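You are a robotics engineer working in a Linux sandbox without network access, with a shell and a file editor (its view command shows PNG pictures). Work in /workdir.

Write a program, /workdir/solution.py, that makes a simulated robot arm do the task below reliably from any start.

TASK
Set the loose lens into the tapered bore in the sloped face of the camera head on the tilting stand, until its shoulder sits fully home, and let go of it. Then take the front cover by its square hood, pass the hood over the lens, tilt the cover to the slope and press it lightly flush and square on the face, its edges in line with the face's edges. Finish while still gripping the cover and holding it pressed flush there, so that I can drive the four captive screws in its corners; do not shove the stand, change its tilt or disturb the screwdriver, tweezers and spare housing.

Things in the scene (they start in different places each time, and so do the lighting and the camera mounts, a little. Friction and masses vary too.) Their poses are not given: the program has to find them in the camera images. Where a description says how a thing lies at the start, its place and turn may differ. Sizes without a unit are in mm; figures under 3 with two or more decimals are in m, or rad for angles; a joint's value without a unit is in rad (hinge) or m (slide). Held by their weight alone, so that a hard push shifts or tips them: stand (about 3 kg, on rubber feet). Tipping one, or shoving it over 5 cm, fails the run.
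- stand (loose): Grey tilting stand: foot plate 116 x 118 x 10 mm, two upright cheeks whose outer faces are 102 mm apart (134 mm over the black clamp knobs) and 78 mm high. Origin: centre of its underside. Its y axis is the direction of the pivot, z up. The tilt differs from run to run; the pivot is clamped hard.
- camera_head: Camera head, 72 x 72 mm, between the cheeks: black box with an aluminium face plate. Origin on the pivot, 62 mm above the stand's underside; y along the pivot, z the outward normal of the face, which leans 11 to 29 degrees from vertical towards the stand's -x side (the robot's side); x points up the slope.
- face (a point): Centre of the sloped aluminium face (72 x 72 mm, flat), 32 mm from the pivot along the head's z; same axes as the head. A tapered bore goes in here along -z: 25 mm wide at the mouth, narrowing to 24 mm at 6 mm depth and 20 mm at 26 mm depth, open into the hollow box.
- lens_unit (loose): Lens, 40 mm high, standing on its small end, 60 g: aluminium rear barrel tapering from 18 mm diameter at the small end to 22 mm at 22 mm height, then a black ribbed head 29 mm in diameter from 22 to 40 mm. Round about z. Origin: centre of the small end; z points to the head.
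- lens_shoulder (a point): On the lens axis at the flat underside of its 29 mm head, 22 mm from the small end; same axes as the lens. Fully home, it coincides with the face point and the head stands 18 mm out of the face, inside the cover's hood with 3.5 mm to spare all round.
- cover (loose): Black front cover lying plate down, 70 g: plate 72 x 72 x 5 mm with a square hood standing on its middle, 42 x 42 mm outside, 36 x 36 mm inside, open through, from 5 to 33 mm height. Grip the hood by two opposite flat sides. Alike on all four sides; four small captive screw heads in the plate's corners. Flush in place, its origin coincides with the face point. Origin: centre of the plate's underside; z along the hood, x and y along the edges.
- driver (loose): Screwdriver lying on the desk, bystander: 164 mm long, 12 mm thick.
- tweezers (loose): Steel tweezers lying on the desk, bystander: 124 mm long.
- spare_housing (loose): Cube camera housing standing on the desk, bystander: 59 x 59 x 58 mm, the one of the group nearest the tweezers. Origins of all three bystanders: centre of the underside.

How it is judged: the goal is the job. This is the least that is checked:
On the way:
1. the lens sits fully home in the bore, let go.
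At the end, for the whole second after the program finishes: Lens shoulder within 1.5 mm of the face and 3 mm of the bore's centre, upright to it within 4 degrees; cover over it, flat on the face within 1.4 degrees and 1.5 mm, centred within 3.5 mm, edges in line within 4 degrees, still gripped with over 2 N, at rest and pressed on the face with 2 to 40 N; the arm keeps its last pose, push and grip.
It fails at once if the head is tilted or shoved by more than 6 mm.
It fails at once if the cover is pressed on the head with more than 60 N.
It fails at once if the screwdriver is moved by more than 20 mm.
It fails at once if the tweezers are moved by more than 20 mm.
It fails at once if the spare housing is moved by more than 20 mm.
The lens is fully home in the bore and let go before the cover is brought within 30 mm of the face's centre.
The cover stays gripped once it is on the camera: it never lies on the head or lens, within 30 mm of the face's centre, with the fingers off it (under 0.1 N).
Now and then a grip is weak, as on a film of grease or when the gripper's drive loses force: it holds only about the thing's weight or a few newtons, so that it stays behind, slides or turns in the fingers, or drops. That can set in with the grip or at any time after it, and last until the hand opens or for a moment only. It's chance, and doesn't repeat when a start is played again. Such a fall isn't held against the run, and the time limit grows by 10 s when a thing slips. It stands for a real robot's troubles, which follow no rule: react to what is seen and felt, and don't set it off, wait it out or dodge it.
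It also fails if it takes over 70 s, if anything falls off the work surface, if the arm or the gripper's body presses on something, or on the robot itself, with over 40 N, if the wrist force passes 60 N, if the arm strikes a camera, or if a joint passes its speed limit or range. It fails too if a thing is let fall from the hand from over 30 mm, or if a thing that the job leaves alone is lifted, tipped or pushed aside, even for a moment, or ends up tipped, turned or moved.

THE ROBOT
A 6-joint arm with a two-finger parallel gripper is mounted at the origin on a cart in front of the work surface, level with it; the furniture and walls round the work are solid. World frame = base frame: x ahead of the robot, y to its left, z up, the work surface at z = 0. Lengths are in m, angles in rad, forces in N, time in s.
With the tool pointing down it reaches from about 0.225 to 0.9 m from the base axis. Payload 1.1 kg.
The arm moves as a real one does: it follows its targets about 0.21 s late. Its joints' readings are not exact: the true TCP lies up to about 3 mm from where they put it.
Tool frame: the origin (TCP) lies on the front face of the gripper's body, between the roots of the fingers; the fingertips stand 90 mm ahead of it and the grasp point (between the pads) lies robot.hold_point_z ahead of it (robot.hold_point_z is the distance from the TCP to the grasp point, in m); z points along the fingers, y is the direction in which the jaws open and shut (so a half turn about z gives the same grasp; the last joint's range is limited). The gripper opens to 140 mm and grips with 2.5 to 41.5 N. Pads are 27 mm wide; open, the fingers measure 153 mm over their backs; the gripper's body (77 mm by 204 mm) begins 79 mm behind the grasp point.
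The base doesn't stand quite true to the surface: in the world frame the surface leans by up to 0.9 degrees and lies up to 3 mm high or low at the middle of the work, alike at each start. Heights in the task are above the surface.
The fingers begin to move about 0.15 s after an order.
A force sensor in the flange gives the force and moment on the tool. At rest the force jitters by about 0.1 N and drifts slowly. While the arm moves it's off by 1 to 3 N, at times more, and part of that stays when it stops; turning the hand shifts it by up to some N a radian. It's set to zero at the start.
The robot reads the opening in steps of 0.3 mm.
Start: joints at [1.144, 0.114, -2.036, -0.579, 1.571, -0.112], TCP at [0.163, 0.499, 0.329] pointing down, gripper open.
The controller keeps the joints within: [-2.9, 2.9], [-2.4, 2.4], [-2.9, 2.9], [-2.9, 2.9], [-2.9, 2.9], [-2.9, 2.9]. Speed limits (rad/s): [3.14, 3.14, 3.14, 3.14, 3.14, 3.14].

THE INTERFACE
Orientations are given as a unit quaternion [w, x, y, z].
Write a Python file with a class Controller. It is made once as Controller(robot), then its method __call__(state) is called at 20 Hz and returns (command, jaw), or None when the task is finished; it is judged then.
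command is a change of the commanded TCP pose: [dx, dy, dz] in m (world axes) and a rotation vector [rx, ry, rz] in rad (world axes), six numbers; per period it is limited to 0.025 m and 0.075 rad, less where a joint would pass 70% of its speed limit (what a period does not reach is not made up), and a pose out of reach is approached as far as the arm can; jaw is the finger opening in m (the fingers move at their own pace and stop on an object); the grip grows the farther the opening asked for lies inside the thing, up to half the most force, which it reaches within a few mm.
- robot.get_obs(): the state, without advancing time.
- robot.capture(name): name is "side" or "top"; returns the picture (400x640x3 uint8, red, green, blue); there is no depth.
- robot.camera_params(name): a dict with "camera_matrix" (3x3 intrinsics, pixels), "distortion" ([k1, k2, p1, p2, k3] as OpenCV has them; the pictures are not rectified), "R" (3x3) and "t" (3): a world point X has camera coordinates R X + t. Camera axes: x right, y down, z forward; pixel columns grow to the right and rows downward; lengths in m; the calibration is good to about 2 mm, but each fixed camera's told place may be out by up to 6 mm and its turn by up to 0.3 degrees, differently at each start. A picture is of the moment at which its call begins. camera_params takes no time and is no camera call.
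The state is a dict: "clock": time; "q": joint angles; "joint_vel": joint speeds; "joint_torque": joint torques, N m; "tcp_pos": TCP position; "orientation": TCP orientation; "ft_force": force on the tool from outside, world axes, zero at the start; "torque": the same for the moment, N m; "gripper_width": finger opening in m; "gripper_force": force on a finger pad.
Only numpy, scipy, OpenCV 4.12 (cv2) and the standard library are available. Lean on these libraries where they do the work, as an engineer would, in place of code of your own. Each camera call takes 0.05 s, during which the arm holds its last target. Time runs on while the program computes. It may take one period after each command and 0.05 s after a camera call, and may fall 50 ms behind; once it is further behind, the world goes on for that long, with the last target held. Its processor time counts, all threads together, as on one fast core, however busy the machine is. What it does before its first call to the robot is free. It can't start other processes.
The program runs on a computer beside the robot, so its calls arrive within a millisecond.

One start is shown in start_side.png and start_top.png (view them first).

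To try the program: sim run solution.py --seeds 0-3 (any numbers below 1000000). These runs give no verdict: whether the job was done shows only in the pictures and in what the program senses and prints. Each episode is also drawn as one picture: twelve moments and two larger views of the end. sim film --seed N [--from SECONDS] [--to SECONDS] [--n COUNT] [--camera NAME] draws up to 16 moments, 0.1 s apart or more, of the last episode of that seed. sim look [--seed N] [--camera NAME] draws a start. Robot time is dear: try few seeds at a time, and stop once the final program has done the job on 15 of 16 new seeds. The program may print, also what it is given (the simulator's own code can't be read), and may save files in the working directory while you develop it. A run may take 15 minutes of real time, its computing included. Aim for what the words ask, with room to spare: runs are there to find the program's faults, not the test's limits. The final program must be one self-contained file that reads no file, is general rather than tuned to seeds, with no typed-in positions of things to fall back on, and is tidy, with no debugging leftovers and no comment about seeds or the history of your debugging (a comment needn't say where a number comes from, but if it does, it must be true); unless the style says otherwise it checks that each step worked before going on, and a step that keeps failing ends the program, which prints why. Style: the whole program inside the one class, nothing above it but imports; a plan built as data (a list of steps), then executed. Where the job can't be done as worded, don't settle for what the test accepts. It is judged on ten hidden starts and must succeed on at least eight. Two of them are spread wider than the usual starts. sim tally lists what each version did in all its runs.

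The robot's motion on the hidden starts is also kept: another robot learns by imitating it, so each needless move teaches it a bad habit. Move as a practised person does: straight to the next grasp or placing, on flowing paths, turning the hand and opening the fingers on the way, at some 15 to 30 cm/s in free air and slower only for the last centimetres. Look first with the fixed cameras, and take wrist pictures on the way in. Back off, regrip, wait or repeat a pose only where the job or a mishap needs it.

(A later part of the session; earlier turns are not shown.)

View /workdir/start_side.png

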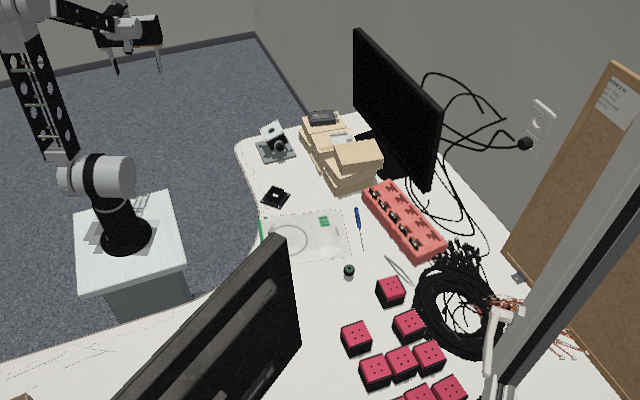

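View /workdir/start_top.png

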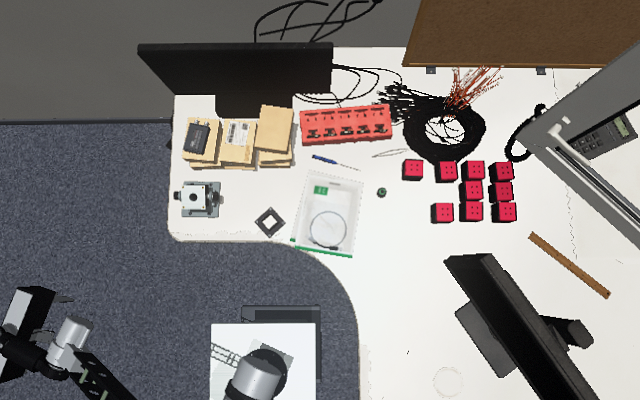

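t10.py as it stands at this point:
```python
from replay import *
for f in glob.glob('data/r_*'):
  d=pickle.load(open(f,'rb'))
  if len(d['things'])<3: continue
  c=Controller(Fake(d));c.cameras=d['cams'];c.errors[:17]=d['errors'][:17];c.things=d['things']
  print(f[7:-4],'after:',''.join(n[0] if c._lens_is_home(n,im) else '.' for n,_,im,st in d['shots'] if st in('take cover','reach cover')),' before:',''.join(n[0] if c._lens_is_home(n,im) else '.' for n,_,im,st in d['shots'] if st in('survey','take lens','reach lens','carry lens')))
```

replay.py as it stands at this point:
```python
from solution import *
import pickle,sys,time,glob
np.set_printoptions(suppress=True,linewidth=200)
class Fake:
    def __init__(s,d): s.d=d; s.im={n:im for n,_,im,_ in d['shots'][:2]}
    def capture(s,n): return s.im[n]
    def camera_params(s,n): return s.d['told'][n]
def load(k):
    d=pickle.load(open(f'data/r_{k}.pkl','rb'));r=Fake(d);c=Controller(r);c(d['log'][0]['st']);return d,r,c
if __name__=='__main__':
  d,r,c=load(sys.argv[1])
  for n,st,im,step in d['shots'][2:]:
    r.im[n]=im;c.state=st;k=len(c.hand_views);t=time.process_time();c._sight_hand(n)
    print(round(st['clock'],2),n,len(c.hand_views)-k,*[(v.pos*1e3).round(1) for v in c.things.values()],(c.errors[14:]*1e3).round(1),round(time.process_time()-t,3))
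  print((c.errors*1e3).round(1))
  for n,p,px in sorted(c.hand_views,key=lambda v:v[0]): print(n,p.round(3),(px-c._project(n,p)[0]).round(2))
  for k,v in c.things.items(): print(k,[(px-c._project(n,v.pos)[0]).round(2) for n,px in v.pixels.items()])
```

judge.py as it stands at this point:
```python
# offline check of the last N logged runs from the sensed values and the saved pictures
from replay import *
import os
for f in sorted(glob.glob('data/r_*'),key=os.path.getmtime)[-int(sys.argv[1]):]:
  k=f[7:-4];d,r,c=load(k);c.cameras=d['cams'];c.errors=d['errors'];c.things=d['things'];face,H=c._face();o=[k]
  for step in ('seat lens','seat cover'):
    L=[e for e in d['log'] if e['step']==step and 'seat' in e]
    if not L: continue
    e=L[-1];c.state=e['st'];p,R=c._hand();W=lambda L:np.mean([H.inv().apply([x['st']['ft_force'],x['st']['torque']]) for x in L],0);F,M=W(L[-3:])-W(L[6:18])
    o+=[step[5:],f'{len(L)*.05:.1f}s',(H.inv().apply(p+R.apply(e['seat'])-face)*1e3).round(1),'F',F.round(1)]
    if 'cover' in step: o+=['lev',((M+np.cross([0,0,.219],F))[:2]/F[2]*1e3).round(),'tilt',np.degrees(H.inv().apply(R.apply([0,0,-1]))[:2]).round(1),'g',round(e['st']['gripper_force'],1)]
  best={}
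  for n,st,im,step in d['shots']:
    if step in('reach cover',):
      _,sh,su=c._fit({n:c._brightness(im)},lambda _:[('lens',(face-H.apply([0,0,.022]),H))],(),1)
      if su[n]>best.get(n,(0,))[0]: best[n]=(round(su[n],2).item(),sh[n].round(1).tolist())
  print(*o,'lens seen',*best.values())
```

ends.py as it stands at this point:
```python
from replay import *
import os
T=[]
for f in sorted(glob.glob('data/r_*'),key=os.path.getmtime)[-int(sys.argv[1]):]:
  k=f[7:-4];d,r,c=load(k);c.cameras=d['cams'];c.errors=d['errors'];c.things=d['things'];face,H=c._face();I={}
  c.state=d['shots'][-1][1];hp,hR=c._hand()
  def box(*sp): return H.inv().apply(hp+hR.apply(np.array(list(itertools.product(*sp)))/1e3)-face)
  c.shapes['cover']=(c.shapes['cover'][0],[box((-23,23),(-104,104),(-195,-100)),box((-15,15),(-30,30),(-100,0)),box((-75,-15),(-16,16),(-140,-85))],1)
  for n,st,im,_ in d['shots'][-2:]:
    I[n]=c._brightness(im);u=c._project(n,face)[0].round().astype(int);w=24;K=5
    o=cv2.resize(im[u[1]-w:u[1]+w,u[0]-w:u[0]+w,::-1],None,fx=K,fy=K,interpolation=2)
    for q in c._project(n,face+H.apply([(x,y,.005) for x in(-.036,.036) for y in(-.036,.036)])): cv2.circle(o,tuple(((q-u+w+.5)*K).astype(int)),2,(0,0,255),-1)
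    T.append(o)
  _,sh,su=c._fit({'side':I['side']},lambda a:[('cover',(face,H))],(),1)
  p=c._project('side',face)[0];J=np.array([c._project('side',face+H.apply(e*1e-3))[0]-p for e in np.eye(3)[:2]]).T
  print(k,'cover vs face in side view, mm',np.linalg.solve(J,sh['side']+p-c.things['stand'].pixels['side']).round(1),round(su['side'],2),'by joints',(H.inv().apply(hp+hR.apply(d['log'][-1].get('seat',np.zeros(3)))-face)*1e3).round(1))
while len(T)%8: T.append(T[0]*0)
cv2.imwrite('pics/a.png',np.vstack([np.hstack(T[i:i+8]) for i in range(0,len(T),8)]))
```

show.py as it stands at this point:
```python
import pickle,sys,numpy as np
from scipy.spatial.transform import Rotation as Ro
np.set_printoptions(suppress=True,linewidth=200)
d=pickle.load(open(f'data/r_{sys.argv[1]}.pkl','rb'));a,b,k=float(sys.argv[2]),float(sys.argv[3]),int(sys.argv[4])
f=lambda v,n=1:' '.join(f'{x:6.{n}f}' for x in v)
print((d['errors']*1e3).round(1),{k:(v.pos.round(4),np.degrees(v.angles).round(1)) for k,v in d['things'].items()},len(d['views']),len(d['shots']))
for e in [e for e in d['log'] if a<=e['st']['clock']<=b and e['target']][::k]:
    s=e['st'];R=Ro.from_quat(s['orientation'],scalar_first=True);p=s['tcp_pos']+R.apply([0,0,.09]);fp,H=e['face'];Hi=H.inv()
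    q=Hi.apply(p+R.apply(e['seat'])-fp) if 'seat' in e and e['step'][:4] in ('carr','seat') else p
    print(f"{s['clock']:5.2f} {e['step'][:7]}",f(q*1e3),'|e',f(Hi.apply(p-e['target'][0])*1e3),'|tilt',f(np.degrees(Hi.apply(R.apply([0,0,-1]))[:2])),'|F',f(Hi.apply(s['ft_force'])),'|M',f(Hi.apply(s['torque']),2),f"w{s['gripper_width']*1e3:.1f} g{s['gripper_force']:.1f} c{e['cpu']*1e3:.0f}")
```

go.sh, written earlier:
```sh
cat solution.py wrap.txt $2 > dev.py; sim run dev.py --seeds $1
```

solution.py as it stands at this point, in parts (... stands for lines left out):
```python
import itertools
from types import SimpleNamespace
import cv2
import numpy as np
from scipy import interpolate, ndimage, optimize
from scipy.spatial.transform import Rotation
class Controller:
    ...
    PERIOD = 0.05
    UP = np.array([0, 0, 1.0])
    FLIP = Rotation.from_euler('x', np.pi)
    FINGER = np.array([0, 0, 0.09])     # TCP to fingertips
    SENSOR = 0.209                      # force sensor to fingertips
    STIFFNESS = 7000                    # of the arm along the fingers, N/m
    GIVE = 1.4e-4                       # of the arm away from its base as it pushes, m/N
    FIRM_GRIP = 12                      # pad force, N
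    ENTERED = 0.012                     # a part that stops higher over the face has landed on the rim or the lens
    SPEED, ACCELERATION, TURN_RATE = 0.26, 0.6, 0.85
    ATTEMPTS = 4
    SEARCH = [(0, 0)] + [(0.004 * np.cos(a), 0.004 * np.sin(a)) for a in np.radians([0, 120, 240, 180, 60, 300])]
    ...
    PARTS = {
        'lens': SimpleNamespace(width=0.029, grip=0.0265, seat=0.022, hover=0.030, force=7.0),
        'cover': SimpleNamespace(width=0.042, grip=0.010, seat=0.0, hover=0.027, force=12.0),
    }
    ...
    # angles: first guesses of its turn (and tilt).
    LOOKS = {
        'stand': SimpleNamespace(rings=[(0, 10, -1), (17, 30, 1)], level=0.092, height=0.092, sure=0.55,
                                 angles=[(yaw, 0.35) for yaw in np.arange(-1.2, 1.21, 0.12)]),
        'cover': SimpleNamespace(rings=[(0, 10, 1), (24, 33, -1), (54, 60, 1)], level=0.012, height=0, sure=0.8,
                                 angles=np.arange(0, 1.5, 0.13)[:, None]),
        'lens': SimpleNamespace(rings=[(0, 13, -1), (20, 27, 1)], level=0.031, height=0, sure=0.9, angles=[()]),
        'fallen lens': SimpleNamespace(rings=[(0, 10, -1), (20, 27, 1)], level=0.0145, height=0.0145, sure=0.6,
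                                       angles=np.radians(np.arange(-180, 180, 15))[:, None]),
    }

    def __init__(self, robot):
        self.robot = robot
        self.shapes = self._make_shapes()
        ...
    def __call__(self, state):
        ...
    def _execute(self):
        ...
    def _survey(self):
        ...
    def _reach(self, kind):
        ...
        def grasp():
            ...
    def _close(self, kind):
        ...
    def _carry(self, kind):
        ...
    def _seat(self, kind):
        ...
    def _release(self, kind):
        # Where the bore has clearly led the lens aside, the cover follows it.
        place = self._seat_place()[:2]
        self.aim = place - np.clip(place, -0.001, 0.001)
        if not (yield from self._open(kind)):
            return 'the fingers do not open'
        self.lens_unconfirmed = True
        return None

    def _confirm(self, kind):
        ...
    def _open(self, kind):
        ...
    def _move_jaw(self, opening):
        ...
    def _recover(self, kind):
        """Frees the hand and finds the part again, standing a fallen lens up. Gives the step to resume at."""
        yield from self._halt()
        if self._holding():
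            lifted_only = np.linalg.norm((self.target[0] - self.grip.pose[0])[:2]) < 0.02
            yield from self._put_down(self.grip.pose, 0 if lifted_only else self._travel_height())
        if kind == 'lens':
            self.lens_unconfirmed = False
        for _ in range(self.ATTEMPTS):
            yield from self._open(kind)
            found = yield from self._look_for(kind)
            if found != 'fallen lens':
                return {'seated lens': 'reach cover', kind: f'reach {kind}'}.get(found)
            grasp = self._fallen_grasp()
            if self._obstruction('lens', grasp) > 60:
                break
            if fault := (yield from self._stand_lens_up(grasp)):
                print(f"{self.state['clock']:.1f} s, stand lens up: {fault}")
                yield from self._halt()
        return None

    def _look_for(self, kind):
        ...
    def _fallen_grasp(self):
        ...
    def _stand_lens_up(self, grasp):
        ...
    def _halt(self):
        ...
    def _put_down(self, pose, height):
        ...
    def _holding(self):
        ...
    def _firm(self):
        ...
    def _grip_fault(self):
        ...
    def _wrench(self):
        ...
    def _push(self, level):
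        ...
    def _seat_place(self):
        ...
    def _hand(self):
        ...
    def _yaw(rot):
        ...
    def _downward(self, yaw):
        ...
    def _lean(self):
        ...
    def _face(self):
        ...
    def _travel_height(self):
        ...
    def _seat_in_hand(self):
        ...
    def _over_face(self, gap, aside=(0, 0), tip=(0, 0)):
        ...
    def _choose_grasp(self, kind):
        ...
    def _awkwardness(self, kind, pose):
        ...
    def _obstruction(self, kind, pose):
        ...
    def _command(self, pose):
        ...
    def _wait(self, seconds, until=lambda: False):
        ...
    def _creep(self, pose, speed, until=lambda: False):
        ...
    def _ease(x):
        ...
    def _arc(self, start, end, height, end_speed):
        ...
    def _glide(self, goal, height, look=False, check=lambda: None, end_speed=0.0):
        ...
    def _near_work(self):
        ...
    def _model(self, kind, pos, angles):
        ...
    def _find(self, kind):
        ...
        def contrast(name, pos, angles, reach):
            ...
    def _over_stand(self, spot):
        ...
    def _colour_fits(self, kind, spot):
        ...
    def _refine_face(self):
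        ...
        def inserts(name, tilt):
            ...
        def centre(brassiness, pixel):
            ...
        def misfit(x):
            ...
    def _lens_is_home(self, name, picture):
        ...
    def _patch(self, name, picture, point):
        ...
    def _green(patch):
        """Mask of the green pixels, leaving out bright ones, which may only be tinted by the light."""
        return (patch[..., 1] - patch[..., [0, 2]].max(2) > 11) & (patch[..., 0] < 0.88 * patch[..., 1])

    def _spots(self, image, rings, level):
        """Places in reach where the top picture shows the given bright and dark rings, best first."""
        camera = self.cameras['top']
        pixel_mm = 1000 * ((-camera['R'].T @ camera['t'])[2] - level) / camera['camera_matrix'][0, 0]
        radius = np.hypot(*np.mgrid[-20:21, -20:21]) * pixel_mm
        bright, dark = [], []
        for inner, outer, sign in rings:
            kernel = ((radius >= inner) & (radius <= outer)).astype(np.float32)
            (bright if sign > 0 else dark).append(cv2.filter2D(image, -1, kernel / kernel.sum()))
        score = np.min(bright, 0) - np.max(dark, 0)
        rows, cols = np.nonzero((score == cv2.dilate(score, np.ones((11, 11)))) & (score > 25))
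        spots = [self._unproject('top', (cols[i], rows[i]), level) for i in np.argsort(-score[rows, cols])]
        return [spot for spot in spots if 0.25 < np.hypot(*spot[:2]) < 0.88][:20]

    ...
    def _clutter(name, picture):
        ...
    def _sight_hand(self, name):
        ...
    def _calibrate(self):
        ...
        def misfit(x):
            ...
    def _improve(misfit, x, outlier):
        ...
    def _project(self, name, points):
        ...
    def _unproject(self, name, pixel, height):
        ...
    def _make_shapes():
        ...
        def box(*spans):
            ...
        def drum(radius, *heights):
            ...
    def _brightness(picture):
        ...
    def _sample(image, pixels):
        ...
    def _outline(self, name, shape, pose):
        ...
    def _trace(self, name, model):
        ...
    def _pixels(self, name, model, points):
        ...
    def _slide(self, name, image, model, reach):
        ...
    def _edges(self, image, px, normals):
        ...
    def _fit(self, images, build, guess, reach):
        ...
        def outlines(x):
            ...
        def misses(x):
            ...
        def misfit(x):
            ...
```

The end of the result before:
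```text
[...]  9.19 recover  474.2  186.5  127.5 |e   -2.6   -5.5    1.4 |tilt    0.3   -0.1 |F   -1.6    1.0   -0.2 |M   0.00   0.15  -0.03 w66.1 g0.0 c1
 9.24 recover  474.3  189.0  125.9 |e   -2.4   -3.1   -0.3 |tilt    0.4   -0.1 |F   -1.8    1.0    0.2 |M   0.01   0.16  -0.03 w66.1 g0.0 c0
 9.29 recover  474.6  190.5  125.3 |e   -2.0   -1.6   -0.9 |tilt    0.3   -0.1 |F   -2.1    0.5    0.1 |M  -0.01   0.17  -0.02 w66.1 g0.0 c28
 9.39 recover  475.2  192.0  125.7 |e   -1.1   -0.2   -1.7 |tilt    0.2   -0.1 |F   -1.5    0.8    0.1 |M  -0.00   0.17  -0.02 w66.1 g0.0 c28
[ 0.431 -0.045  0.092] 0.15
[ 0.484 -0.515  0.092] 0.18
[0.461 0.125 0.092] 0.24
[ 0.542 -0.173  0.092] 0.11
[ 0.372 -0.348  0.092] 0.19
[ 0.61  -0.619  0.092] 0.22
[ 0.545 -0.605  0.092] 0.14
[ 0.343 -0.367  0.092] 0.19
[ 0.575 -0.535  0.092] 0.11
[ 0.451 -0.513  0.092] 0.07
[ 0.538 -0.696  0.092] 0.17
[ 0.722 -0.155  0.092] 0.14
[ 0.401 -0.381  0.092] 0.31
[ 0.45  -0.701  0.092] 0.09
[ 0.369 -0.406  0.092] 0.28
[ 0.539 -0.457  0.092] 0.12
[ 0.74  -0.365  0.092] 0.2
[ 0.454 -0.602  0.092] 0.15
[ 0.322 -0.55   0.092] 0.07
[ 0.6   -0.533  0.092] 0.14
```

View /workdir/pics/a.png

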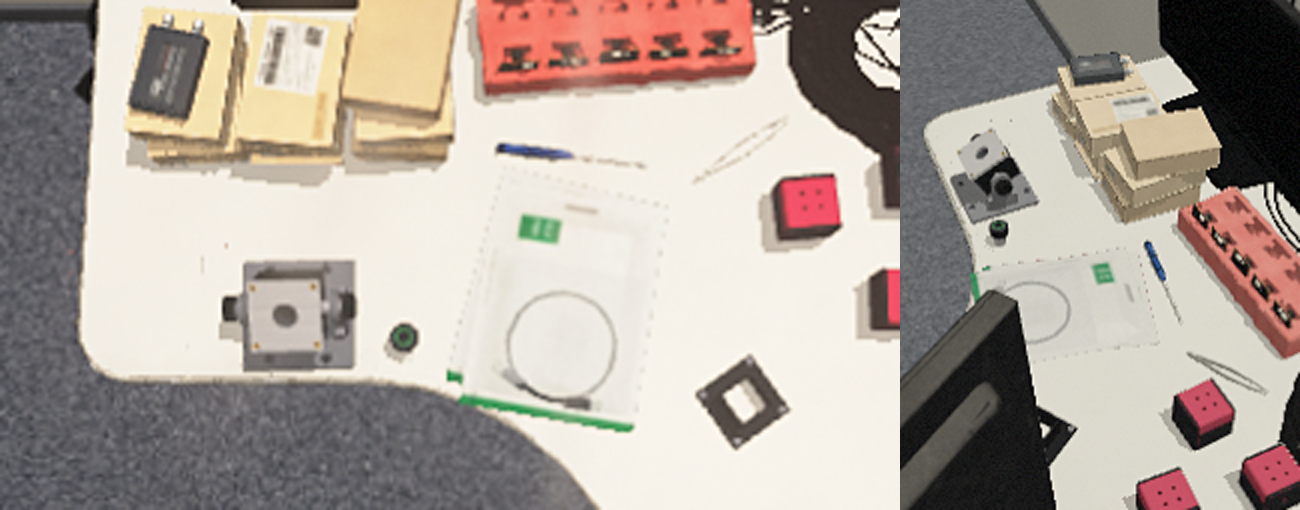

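```bash
cd /workdir; python3 - <<'E'
s=open('solution.py').read()
def rep(a,b):
    global s
    assert a in s,a
    s=s.replace(a,b)
rep("bright, dark = [], []","bright, dark, unevenness = [], [], 10.0")
rep("""            (bright if sign > 0 else dark).append(cv2.filter2D(image, -1, kernel / kernel.sum()))
        score = np.min(bright, 0) - np.max(dark, 0)
""","""            mean, square = (cv2.filter2D(values, -1, kernel / kernel.sum()) for values in (image, image ** 2))
            (bright if sign > 0 else dark).append(mean)
            unevenness = unevenness + np.sqrt(abs(square - mean ** 2))
        score = (np.min(bright, 0) - np.max(dark, 0)) / unevenness
""")
rep("(score > 25)","(score > 0.4)");rep("dark rings, best first","dark rings, cleanest first")
rep("""        if not (yield from self._open(kind)):
            return 'the fingers do""","""        # Ease off first: fingertips that rest on the face would scrape it as they open.
        pos, rot = self.target
        yield self._command((pos - rot.apply(0.0018 * self.UP), rot))
        yield from self._wait(0.1)
        if not (yield from self._open(kind)):
            return 'the fingers do""")
open('solution.py','w').write(s)
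E
cat > t13.py <<'E'
# detection on all saved starts, as they are and with added haze / dimming / noise
exec(open('t8.py').read().split('for i,d')[0])
import collections,io,contextlib
rng=np.random.default_rng(0);ranks=collections.Counter();sc=[]
for i,d in enumerate(S):
    c=Controller(Fake(d));c(d['log'][0]['st']);assert len(c.things)==3,i
    I=c._brightness(c.pictures['top']);o=[]
    for k,t in c.things.items():
        L=c.LOOKS[k];ranks[k,int(np.argmin([np.linalg.norm((s-t.pos)[:2]) for s in c._spots(I,L.rings,L.level)]))]+=1;o.append(c._slide('top',I,c._model(k,t.pos,t.angles),1)[0])
    sc.append(o)
    for nm,f in(('haze',lambda p:p*.75+60),('dim',lambda p:p*.65+rng.normal(0,2,p.shape))):
        r=Fake(d);r.im={n:np.clip(f(p),0,255).astype(np.uint8) for n,p in r.im.items()};e=Controller(r)
        with contextlib.redirect_stdout(io.StringIO()): e(d['log'][0]['st'])
        if len(e.things)<3 or max(np.linalg.norm(e.things[k].pos-c.things[k].pos) for k in c.things)>.002: print(i,nm,list(e.things),np.round(o,2))
print(len(S),sorted(ranks.items()),np.sort(sc,0)[:4].T.round(2))
E
python3 t13.py
```

```text
12 haze ['stand'] [0.89 0.9  0.94]
12 dim ['stand'] [0.89 0.9  0.94]
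35 haze ['stand'] [0.85 0.96 0.93]
51 haze ['stand'] [0.82 0.92 0.95]
87 [(('cover', 0), 87), (('lens', 0), 84), (('lens', 1), 2), (('lens', 2), 1), (('stand', 0), 69), (('stand', 1), 18)] [[0.7  0.73 0.74 0.75]
 [0.87 0.9  0.9  0.91]
 [0.86 0.87 0.91 0.91]]
```

```bash
cd /workdir; sed -i 's/\.max(2) > 11) & (patch\[..., 0\] < 0.88 \*/.max(2) > 7) \& (patch[..., 0] < 0.9 */' solution.py; sed -i 's/"""Mask of the green pixels, leaving.*/"""Mask of the pixels that are green by more than a tint of the light."""/' solution.py; python3 t13.py; python3 t10.py | awk '{print $3,$5}' | paste - - -
python3 - <<'E'
from replay import *
for k in (172366,165157,196258):
    d,r,c=load(k)
    S=[s for s in d['shots'] if s[3].startswith('recover')][:4]
    for a,b in zip(S[::2],S[1::2]):
        c.pictures={'top':a[2],'side':b[2]};print(k,c._find('lens'),c._find('fallen lens') and np.degrees(c.things['fallen lens'].angles))
E
cat > soft.txt <<'E'
    PARTS = dict(Base.PARTS, lens=SimpleNamespace(**{**vars(Base.PARTS['lens']), 'grip': 0.022}))
E
bash go.sh 305 soft.txt | grep -v -e printed -e drawn;  bash go.sh 28 miss.txt >/dev/null --help 2>&1 </dev/null & wait; true
```

```text
12 haze ['stand'] [0.89 0.9  0.94]
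51 haze ['stand'] [0.82 0.92 0.95]
87 [(('cover', 0), 87), (('lens', 0), 84), (('lens', 1), 2), (('lens', 2), 1), (('stand', 0), 69), (('stand', 1), 18)] [[0.7  0.73 0.74 0.75]
 [0.87 0.9  0.9  0.91]
 [0.86 0.87 0.91 0.91]]
s.st.tst .............	.st.t. ............................	.stst ................
.stst ....................	s.st.t.t ...........	.stst. ..................
.s.s....ts..ts ..............	sts.s.. ...........................	..t.t.tsts ..............
.s.stst ..................	.t.t.tst .............	s.s.stst .....................
..t.t.tsst.ts ............	s.s...s .....................	.s...s ....................
.s.s..t ....................	.s..t ....................	before: 
.st.t.tst ............	.st.t.tst ..............	before: 
s.s.stst .....................	s.st.ts.st.t .....................	s.st.tst ...........
......... ..............	st.t.tsts .............	s.s.s.st .....................
....tstst ............	st.t.tst .............	s.st.t.tsststs ...................
...st. ..................	s.st.t ...................	..t.t.tsts ............
s.st.t .........................	s.st.t ...................................	s.s....t .................
.ststst.tsts ..............	..stst.ts .............	s..t.t.ts .............
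.st.t.t ....................	.s..t. ......................	
172366 False [72.31914978]
172366 False [72.32403654]
165157 False [51.53742707]
165157 True False
196258 False [23.86613335]
196258 False [23.75648429]
seed 305: ran (19.82 s, 0.27 s of it while the program computed)
  peaks (forces smoothed over 0.04 s; joint_speed as a share of its limit): {'wrist_N': 20.96, 'joint_speed': 0.21}
    Holding the cover flush over the lens, gripped with 21 N.
    log 184269
1 run
```

```bash
cd /workdir; python3 judge.py 2; python3 ends.py 2; python3 show.py 184269 7.3 10 2 | cut -c1-150; md5sum solution.py; bash go.sh 400-405 | grep -v -e printed -e drawn; python3 judge.py 6; python3 ends.py 6
```

```text
184269 lens 2.5s [-1.2  0.7  2.3] F [-2.4 -0.8  8.8] cover 2.4s [0.6 0.7 0.9] F [-3.2 -0.9 13.6] lev [  5. -16.] tilt [-0.  -0.1] g 20.7 lens seen (1.0, [0.3, 0.6]) (0.97, [-1.1, 0.8])
163756 lens 0.1s [-1.1  0.8 38.7] F [nan nan nan] lens seen
184269 cover vs face in side view, mm [0.6 1.5] 0.77 by joints [0.6 0.7 0.9]
163756 cover vs face in side view, mm [-2.4 -1.1] 0.2 by joints [-2.3  1.9 35.9]
[-1.1 -2.6  3.1 -2.5 -2.6 -1.  -0.1 -3.2 -1.4  2.7  3.3  2.8 -3.7  1.8  0.6  1.7  6.5 -0.3] {'stand': (array([0.4841, 0.2137, 0.0954]), array([ 9.9, 1
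 7.32 seat le   -1.3    0.4    5.3 |e   -1.0    0.5    3.3 |tilt    0.1    0.0 |F   -2.0    1.4   -0.0 |M  -0.01   0.18  -0.04 w27.8 g20.7 c0
 7.42 seat le   -1.0    0.5    3.7 |e   -0.7    0.6    2.8 |tilt    0.1    0.0 |F   -1.6    1.1   -0.5 |M  -0.02   0.19  -0.04 w27.8 g20.7 c0
 7.52 seat le   -0.8    0.6    2.5 |e    0.2    0.8   -0.5 |tilt    0.0   -0.0 |F   -6.9   -0.0    9.7 |M  -0.11   1.24   0.05 w27.8 g27.1 c0
 7.62 seat le   -0.6    0.6    2.4 |e    0.9    0.9   -0.9 |tilt   -0.1   -0.0 |F  -12.4   -1.7   19.1 |M  -0.32   2.43   0.06 w27.8 g31.5 c0
 7.72 seat le   -0.7    0.6    2.5 |e    1.2    0.9   -1.0 |tilt   -0.1   -0.0 |F   -7.7   -0.7   10.2 |M  -0.15   1.43   0.06 w27.8 g27.1 c0
 7.82 seat le   -0.9    0.5    2.6 |e    1.1    0.8   -0.8 |tilt   -0.1   -0.0 |F   -3.2    0.2    2.1 |M  -0.10   0.54   0.00 w27.8 g22.4 c0
 7.92 seat le   -1.0    0.5    2.7 |e    0.3    0.6    0.6 |tilt   -0.1   -0.0 |F   -1.3    0.8   -0.2 |M  -0.01   0.18  -0.03 w27.8 g20.8 c0
 8.02 seat le   -1.2    0.5    2.7 |e    0.1    0.6    1.7 |tilt   -0.0   -0.0 |F   -1.2    1.4    0.2 |M  -0.00   0.12  -0.03 w27.8 g20.9 c0
 8.12 seat le   -1.2    0.5    2.6 |e    0.8    0.8    0.3 |tilt   -0.0   -0.0 |F   -2.5    0.4    4.9 |M  -0.01   0.30  -0.02 w27.8 g23.4 c3
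 8.22 seat le   -1.1    0.6    2.4 |e    1.1    0.9    0.0 |tilt   -0.1   -0.0 |F   -7.5   -0.6   14.1 |M  -0.15   1.38   0.03 w27.8 g28.8 c0
 8.32 seat le   -1.1    0.6    2.5 |e    1.2    0.8   -0.1 |tilt   -0.1   -0.0 |F   -5.3   -0.5   11.5 |M  -0.06   0.90   0.03 w27.8 g27.4 c0
 8.42 seat le   -1.2    0.5    2.5 |e    1.1    0.8   -0.0 |tilt   -0.1   -0.0 |F   -2.7    0.5    6.4 |M  -0.06   0.42  -0.01 w27.8 g24.4 c0
 8.52 release  482.7  214.0   98.2 |e    1.1    0.8   -1.8 |tilt   -0.1   -0.0 |F   -1.5    0.6    4.0 |M   0.04   0.16  -0.03 w27.8 g23.0 c0
 8.62 release  482.3  213.8   98.2 |e    0.6    0.6   -1.7 |tilt   -0.0   -0.0 |F   -0.5    0.9    1.1 |M   0.05  -0.04  -0.04 w27.8 g21.1 c0
 8.77 release  480.9  213.2   98.3 |e   -0.8    0.3   -1.3 |tilt    0.1   -0.0 |F   -1.4    0.7    0.1 |M  -0.03   0.09  -0.05 w27.8 g20.7 c26
 8.92 reach c  480.9  213.2   98.8 |e   -0.6    0.4   -3.8 |tilt    0.1   -0.0 |F   -2.0    0.8    0.5 |M  -0.01   0.16  -0.05 w50.0 g0.0 c0
 9.02 reach c  480.8  213.1   99.2 |e   -0.2    2.5  -12.2 |tilt    0.1   -0.0 |F   -1.7    1.0    0.3 |M  -0.02   0.18  -0.04 w54.3 g0.0 c0
 9.12 reach c  480.1  212.6  101.3 |e    2.0   13.4  -25.7 |tilt    0.2   -0.0 |F   -1.6    1.1   -0.5 |M  -0.00   0.17  -0.03 w63.6 g0.0 c1
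 9.27 reach c  477.6  207.1  112.5 |e    6.2   32.1  -29.5 |tilt    0.1   -0.0 |F   -2.3    0.9   -0.0 |M  -0.00   0.17  -0.02 w65.8 g0.0 c0
 9.37 reach c  475.5  198.2  123.0 |e   10.1   47.3  -28.1 |tilt    0.0   -0.1 |F   -1.5    2.1   -0.8 |M   0.04   0.15  -0.01 w66.1 g0.0 c0
 9.47 reach c  472.7  181.5  133.7 |e   13.6   61.9  -25.2 |tilt    0.1   -0.1 |F   -2.5    1.2   -0.2 |M   0.01   0.16  -0.04 w66.1 g0.0 c0
 9.62 reach c  468.8  147.2  147.1 |e   13.8   59.9  -16.6 |tilt    0.2    0.0 |F   -0.2   -0.6    0.4 |M  -0.10   0.16  -0.04 w66.1 g0.0 c0
 9.72 reach c  466.4  124.0  153.1 |e   14.4   62.6  -13.5 |tilt    0.5    0.0 |F   -1.4    0.2    0.9 |M  -0.01   0.16  -0.03 w66.1 g0.0 c1
 9.82 reach c  464.1   98.7  157.6 |e   17.2   75.9  -12.9 |tilt    0.9    0.1 |F   -1.8    0.3    1.1 |M  -0.01   0.15  -0.03 w66.1 g0.0 c31
 9.97 reach c  461.2   59.9  162.7 |e   14.6   63.4   -8.5 |tilt    1.5    0.2 |F   -2.3    2.1   -0.7 |M   0.00   0.14  -0.04 w66.1 g0.0 c0
cceb613b4d289fca762d107954bb9ba8  solution.py
seed 400: ran (18.77 s, 0.22 s of it while the program computed)
  peaks (forces smoothed over 0.04 s; joint_speed as a share of its limit): {'wrist_N': 12.36, 'joint_speed': 0.22}
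    Holding the cover flush over the lens, gripped with 21 N.
    log 142342
seed 401: ran (18.87 s, 0.17 s of it while the program computed)
  peaks (forces smoothed over 0.04 s; joint_speed as a share of its limit): {'wrist_N': 11.5, 'joint_speed': 0.42}
    Holding the cover flush over the lens, gripped with 21 N.
    log 186163
seed 402: ran (20.05 s, 0.25 s of it while the program computed)
  peaks (forces smoothed over 0.04 s; joint_speed as a share of its limit): {'wrist_N': 12.9, 'joint_speed': 0.37}
    Holding the cover flush over the lens, gripped with 21 N.
    log 182877
seed 403: ran (24.02 s, 0.22 s of it while the program computed)
  peaks (forces smoothed over 0.04 s; joint_speed as a share of its limit): {'wrist_N': 12.32, 'joint_speed': 0.35}
    4.5 s, carry lens: the grip on the lens is weak
    Holding the cover flush over the lens, gripped with 21 N.
    log 181541
seed 404: ran (19.13 s, 0.23 s of it while the program computed)
  peaks (forces smoothed over 0.04 s; joint_speed as a share of its limit): {'wrist_N': 12.49, 'joint_speed': 0.32}
    Holding the cover flush over the lens, gripped with 21 N.
    log 146510
seed 405: ran (18.86 s, 0.21 s of it while the program computed)
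  peaks (forces smoothed over 0.04 s; joint_speed as a share of its limit): {'wrist_N': 13.1, 'joint_speed': 0.32}
    Holding the cover flush over the lens, gripped with 21 N.
    log 164414
6 run
142342 lens 2.0s [0.1 0.6 0. ] F [-3.6 -1.2  9.7] cover 2.4s [ 1.2 -0.   1.5] F [-0.5  0.  10.9] lev [24. 10.] tilt [-0.6  0.1] g 20.7 lens seen (1.0, [-0.2, 0.6]) (0.94, [-0.3, 0.2])
182877 lens 1.9s [-0.4  0.4  2.9] F [-1.6 -1.   9.4] cover 2.1s [0.1 0.2 0.9] F [-1.8 -0.1 11.5] lev [-20.  16.] tilt [-0.3 -0.2] g 20.6 lens seen (0.91, [0.1, 0.6]) (0.9, [-0.4, 0.5])
181541 lens 1.9s [-0.5  0.1 -0.1] F [-1.7  0.1  6.2] cover 2.3s [-0.5  0.1  0.9] F [-1.2  0.6  7.8] lev [  2. -27.] tilt [ 0.2 -0. ] g 20.7 lens seen (1.0, [0.3, 0.7]) (1.0, [-0.4, 0.5])
186163 lens 2.1s [-1.3 -1.4  0.2] F [-2.8  0.2  9.7] cover 2.1s [-0.3 -0.6  3.4] F [-1.2 -0.7 10. ] lev [-23. -24.] tilt [ 0.3 -0.4] g 20.7 lens seen (0.94, [0.6, 0.5]) (1.0, [-0.3, 0.6])
146510 lens 1.8s [0.1 0.5 2.6] F [-2.5 -0.   8.7] cover 2.6s [ 1.3 -0.   0.6] F [-1.1 -0.5 12.8] lev [-13.  11.] tilt [-1.4 -0.1] g 20.7 lens seen (1.0, [-0.0, 0.8]) (1.0, [-0.5, 0.5])
164414 lens 2.0s [-0.3  0.4 -0.5] F [-3.8  0.8 10.1] cover 2.3s [0.9 0.3 1.1] F [-1.8 -0.6 12.9] lev [ 0. 28.] tilt [-1.  -0.4] g 20.7 lens seen (1.0, [0.3, 1.1]) (1.0, [-0.6, 0.4])
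142342 cover vs face in side view, mm [1.1 1.8] 0.91 by joints [ 1.2 -0.   1.5]
182877 cover vs face in side view, mm [-1.4  1.8] 0.89 by joints [0.1 0.1 0.9]
181541 cover vs face in side view, mm [-1.3 -0.2] 0.68 by joints [-0.5  0.1  0.9]
186163 cover vs face in side view, mm [-1.6  0.6] 0.85 by joints [-0.3 -0.6  3.4]
146510 cover vs face in side view, mm [1.1 0.6] 0.96 by joints [ 1.3 -0.   0.6]
164414 cover vs face in side view, mm [0.4 0.2] 0.81 by joints [0.9 0.3 1.1]
numpy/_core/fromnumeric.py:3860: RuntimeWarning: Mean of empty slice.
  return _methods._mean(a, axis=axis, dtype=dtype,
numpy/_core/_methods.py:144: RuntimeWarning: invalid value encountered in scalar divide
  ret = ret.dtype.type(ret / rcount)
```

```bash
cd /workdir; head -3 miss.txt > m2.txt; bash go.sh 28 m2.txt | grep -v -e printed -e drawn; python3 judge.py 1; python3 ends.py 1; bash go.sh 406-412 | grep -v -e printed -e drawn; python3 judge.py 7; python3 ends.py 7; sim run solution.py --seeds 413-415; md5sum solution.py; cp pics/film_*_415.png pics/b.png
```

View /workdir/pics/a.png

View /workdir/pics/b.png

```text
seed 28: ran (33.11 s, 0.41 s of it while the program computed)
  peaks (forces smoothed over 0.04 s; joint_speed as a share of its limit): {'wrist_N': 12.98, 'joint_speed': 0.21}
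    13.5 s, carry cover: the grip on the cover is weak
    19.7 s, carry cover: the grip on the cover is weak
    Holding the cover flush over the lens, gripped with 25 N.
    log 163756
1 run
163756 lens 3.1s [-0.1  2.5  0.2] F [-1.5 -4.8  0.3] cover 2.7s [-5.1  5.4 -1.7] F [-1.3 -1.1  9.2] lev [16. -5.] tilt [-0.4  0.3] g 24.5 lens seen (0.97, [-0.4, 0.5]) (1.0, [-0.5, -0.3])
163756 cover vs face in side view, mm [-4.7  7.4] 0.87 by joints [-5.1  5.4 -1.7]
seed 406: ran (18.79 s, 0.24 s of it while the program computed)
  peaks (forces smoothed over 0.04 s; joint_speed as a share of its limit): {'wrist_N': 12.74, 'joint_speed': 0.43}
    Holding the cover flush over the lens, gripped with 21 N.
    log 168557
seed 407: ran (19.29 s, 0.24 s of it while the program computed)
  peaks (forces smoothed over 0.04 s; joint_speed as a share of its limit): {'wrist_N': 14.57, 'joint_speed': 0.26}
    Holding the cover flush over the lens, gripped with 21 N.
    log 167972
seed 408: ran (19.12 s, 0.28 s of it while the program computed)
  peaks (forces smoothed over 0.04 s; joint_speed as a share of its limit): {'wrist_N': 14.63, 'joint_speed': 0.31}
    Holding the cover flush over the lens, gripped with 21 N.
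    log 152546
seed 409: ran (25.23 s, 0.38 s of it while the program computed)
  peaks (forces smoothed over 0.04 s; joint_speed as a share of its limit): {'wrist_N': 15.37, 'joint_speed': 0.29}
    14.2 s, carry cover: the grip on the cover is weak
    Holding the cover flush over the lens, gripped with 21 N.
    log 159415
seed 410: ran (19.05 s, 0.25 s of it while the program computed)
  peaks (forces smoothed over 0.04 s; joint_speed as a share of its limit): {'wrist_N': 13.23, 'joint_speed': 0.37}
    Holding the cover flush over the lens, gripped with 21 N.
    log 142972
seed 411: ran (19.27 s, 0.27 s of it while the program computed)
  peaks (forces smoothed over 0.04 s; joint_speed as a share of its limit): {'wrist_N': 11.63, 'joint_speed': 0.4}
    Holding the cover flush over the lens, gripped with 21 N.
    log 143270
seed 412: ran (20.21 s, 0.26 s of it while the program computed)
  peaks (forces smoothed over 0.04 s; joint_speed as a share of its limit): {'wrist_N': 14.49, 'joint_speed': 0.39}
    Holding the cover flush over the lens, gripped with 21 N.
    log 141594
7 run
167972 lens 1.8s [-0.4  0.9  0.3] F [-1.5 -0.4  5.3] cover 2.4s [0.2 0.3 0.3] F [-3.3 -1.2 14.8] lev [ 1. -5.] tilt [-0. -0.] g 20.7 lens seen (0.9, [-0.5, 0.3]) (0.88, [-0.1, 0.4])
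152546 lens 1.9s [0.1 0.3 2.2] F [-2.  -2.2  9.9] cover 2.3s [1.1 0.1 0.9] F [-1.2  0.4 12.8] lev [ 4. 23.] tilt [-0.7  0.1] g 20.7 lens seen (0.81, [-0.5, 0.4]) (0.83, [-0.0, 0.6])
159415 lens 2.0s [0.3 0.5 1.3] F [-3.3  0.3  7.8] cover 2.5s [ 0.7 -0.1  0.5] F [-2.4 -0.1 13.9] lev [-16.  10.] tilt [-0.2 -0. ] g 20.7 lens seen (1.0, [-0.5, 0.5]) (1.0, [-0.4, 0.4])
142972 lens 2.0s [ 0.3 -0.   1.4] F [-2.6 -0.6  9.5] cover 2.5s [0.3 0.3 1. ] F [-1.3 -0.1  9.4] lev [  0. -30.] tilt [ 0.1 -0.1] g 20.8 lens seen (1.0, [-0.6, 0.5]) (1.0, [0.1, 0.9])
141594 lens 2.1s [-0.4  0.1 -1.6] F [-2.2 -1.2  9. ] cover 2.4s [ 1.2 -0.5 -0.1] F [-0.1  0.6 15.7] lev [ 5. 27.] tilt [-0.7  0.5] g 20.7 lens seen (0.66, [1.0, 0.5]) (1.0, [-0.0, 0.6])
168557 lens 2.1s [-0.7  0.3 -0.6] F [-2.2 -1.5  9.5] cover 2.2s [ 0.1 -0.   1.5] F [-0.2  1.2 12.7] lev [15. 19.] tilt [-0.4  0.3] g 20.7 lens seen (0.97, [0.1, 0.7]) (1.0, [-0.3, 0.5])
143270 lens 2.1s [-0.5  0.4 -0.7] F [-2.3 -0.2  9. ] cover 2.1s [0.8 0.6 1.5] F [-0.8 -0.4 12.7] lev [-23.  10.] tilt [-0.6 -0.4] g 20.7 lens seen (1.0, [-0.3, 0.4]) (1.0, [0.4, 0.6])
167972 cover vs face in side view, mm [-0.8 -0.6] 0.75 by joints [0.2 0.3 0.3]
152546 cover vs face in side view, mm [1.1 0.9] 0.86 by joints [1.1 0.1 0.9]
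159415 cover vs face in side view, mm [-0.5  0.5] 0.7 by joints [ 0.6 -0.1  0.5]
142972 cover vs face in side view, mm [0.6 2.1] 0.8 by joints [0.3 0.3 1. ]
141594 cover vs face in side view, mm [ 0.6 -0.4] 0.93 by joints [ 1.2 -0.5 -0.1]
168557 cover vs face in side view, mm [-0.4  2.4] 0.83 by joints [ 0.1 -0.   1.5]
143270 cover vs face in side view, mm [-0.2  1.2] 0.75 by joints [0.8 0.6 1.5]
seed 413: ran (19.22 s, 0.27 s of it while the program computed)
  peaks (forces smoothed over 0.04 s; joint_speed as a share of its limit): {'wrist_N': 13.57, 'joint_speed': 0.43}
  printed:
    Holding the cover flush over the lens, gripped with 21 N.
seed 414: ran (18.39 s, 0.24 s of it while the program computed)
  peaks (forces smoothed over 0.04 s; joint_speed as a share of its limit): {'wrist_N': 15.71, 'joint_speed': 0.31}
  printed:
    Holding the cover flush over the lens, gripped with 21 N.
seed 415: ran (25.62 s, 0.38 s of it while the program computed)
  peaks (forces smoothed over 0.04 s; joint_speed as a share of its limit): {'wrist_N': 14.56, 'joint_speed': 0.35}
  printed:
    5.0 s, carry lens: the grip on the lens is weak
    Holding the cover flush over the lens, gripped with 21 N.
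seed 413 drawn, picture: /workdir/pics/film_125_413.png
seed 414 drawn, picture: /workdir/pics/film_125_414.png
seed 415 drawn, picture: /workdir/pics/film_125_415.png
3 run
cceb613b4d289fca762d107954bb9ba8  solution.py
```

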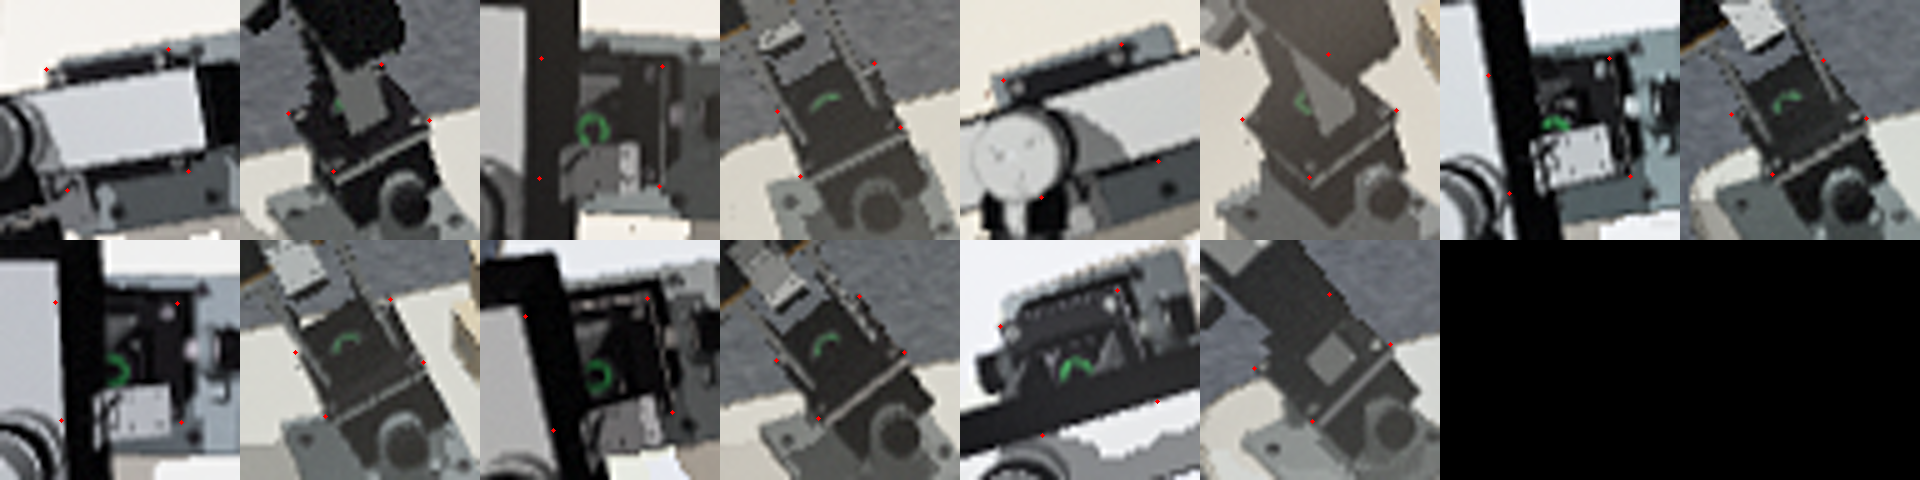

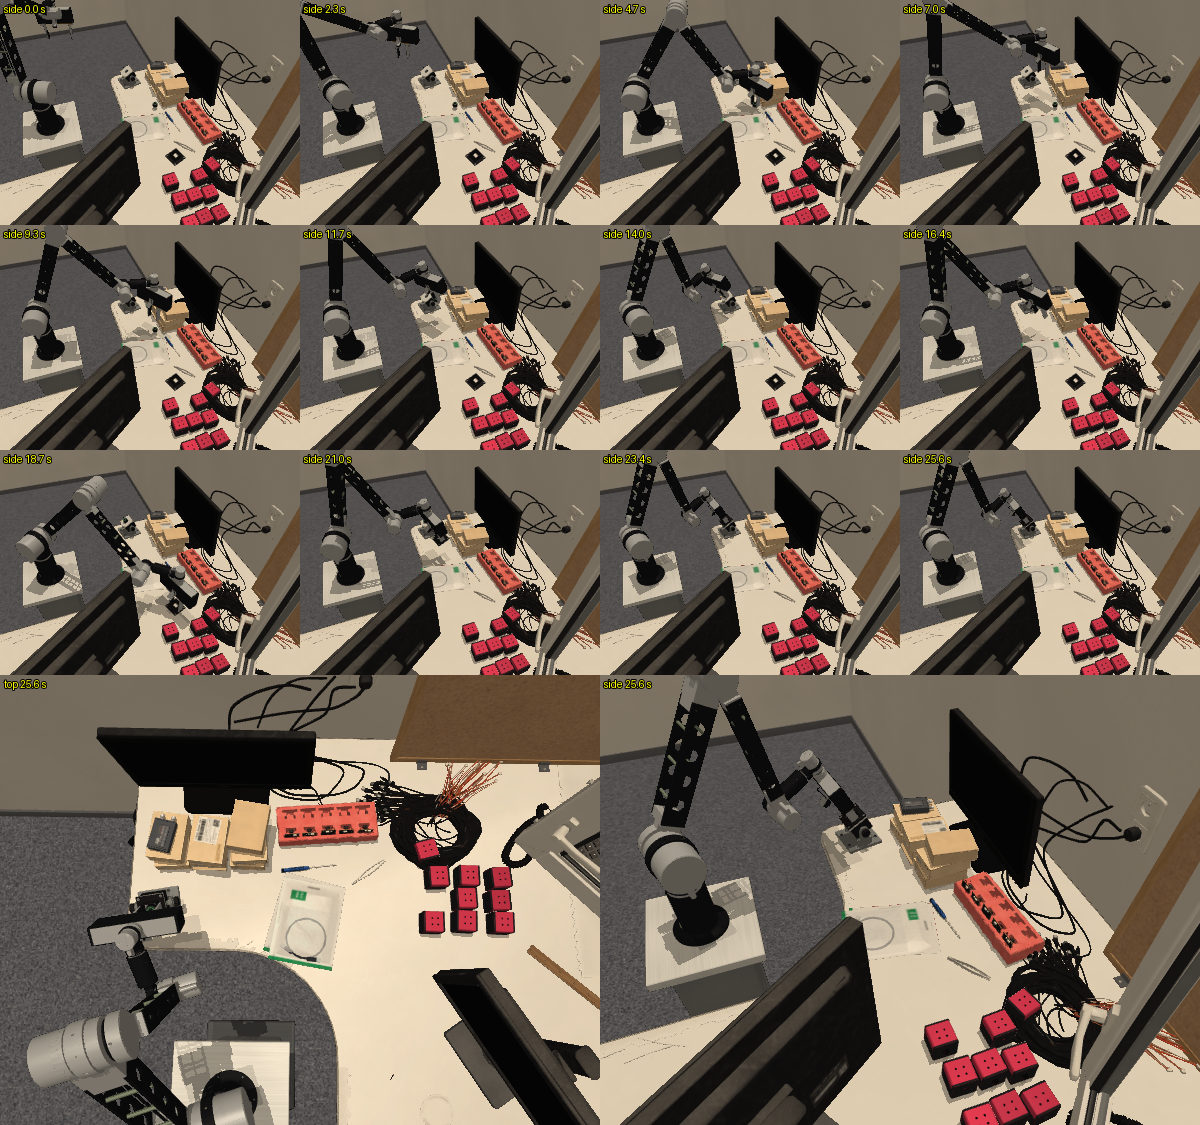

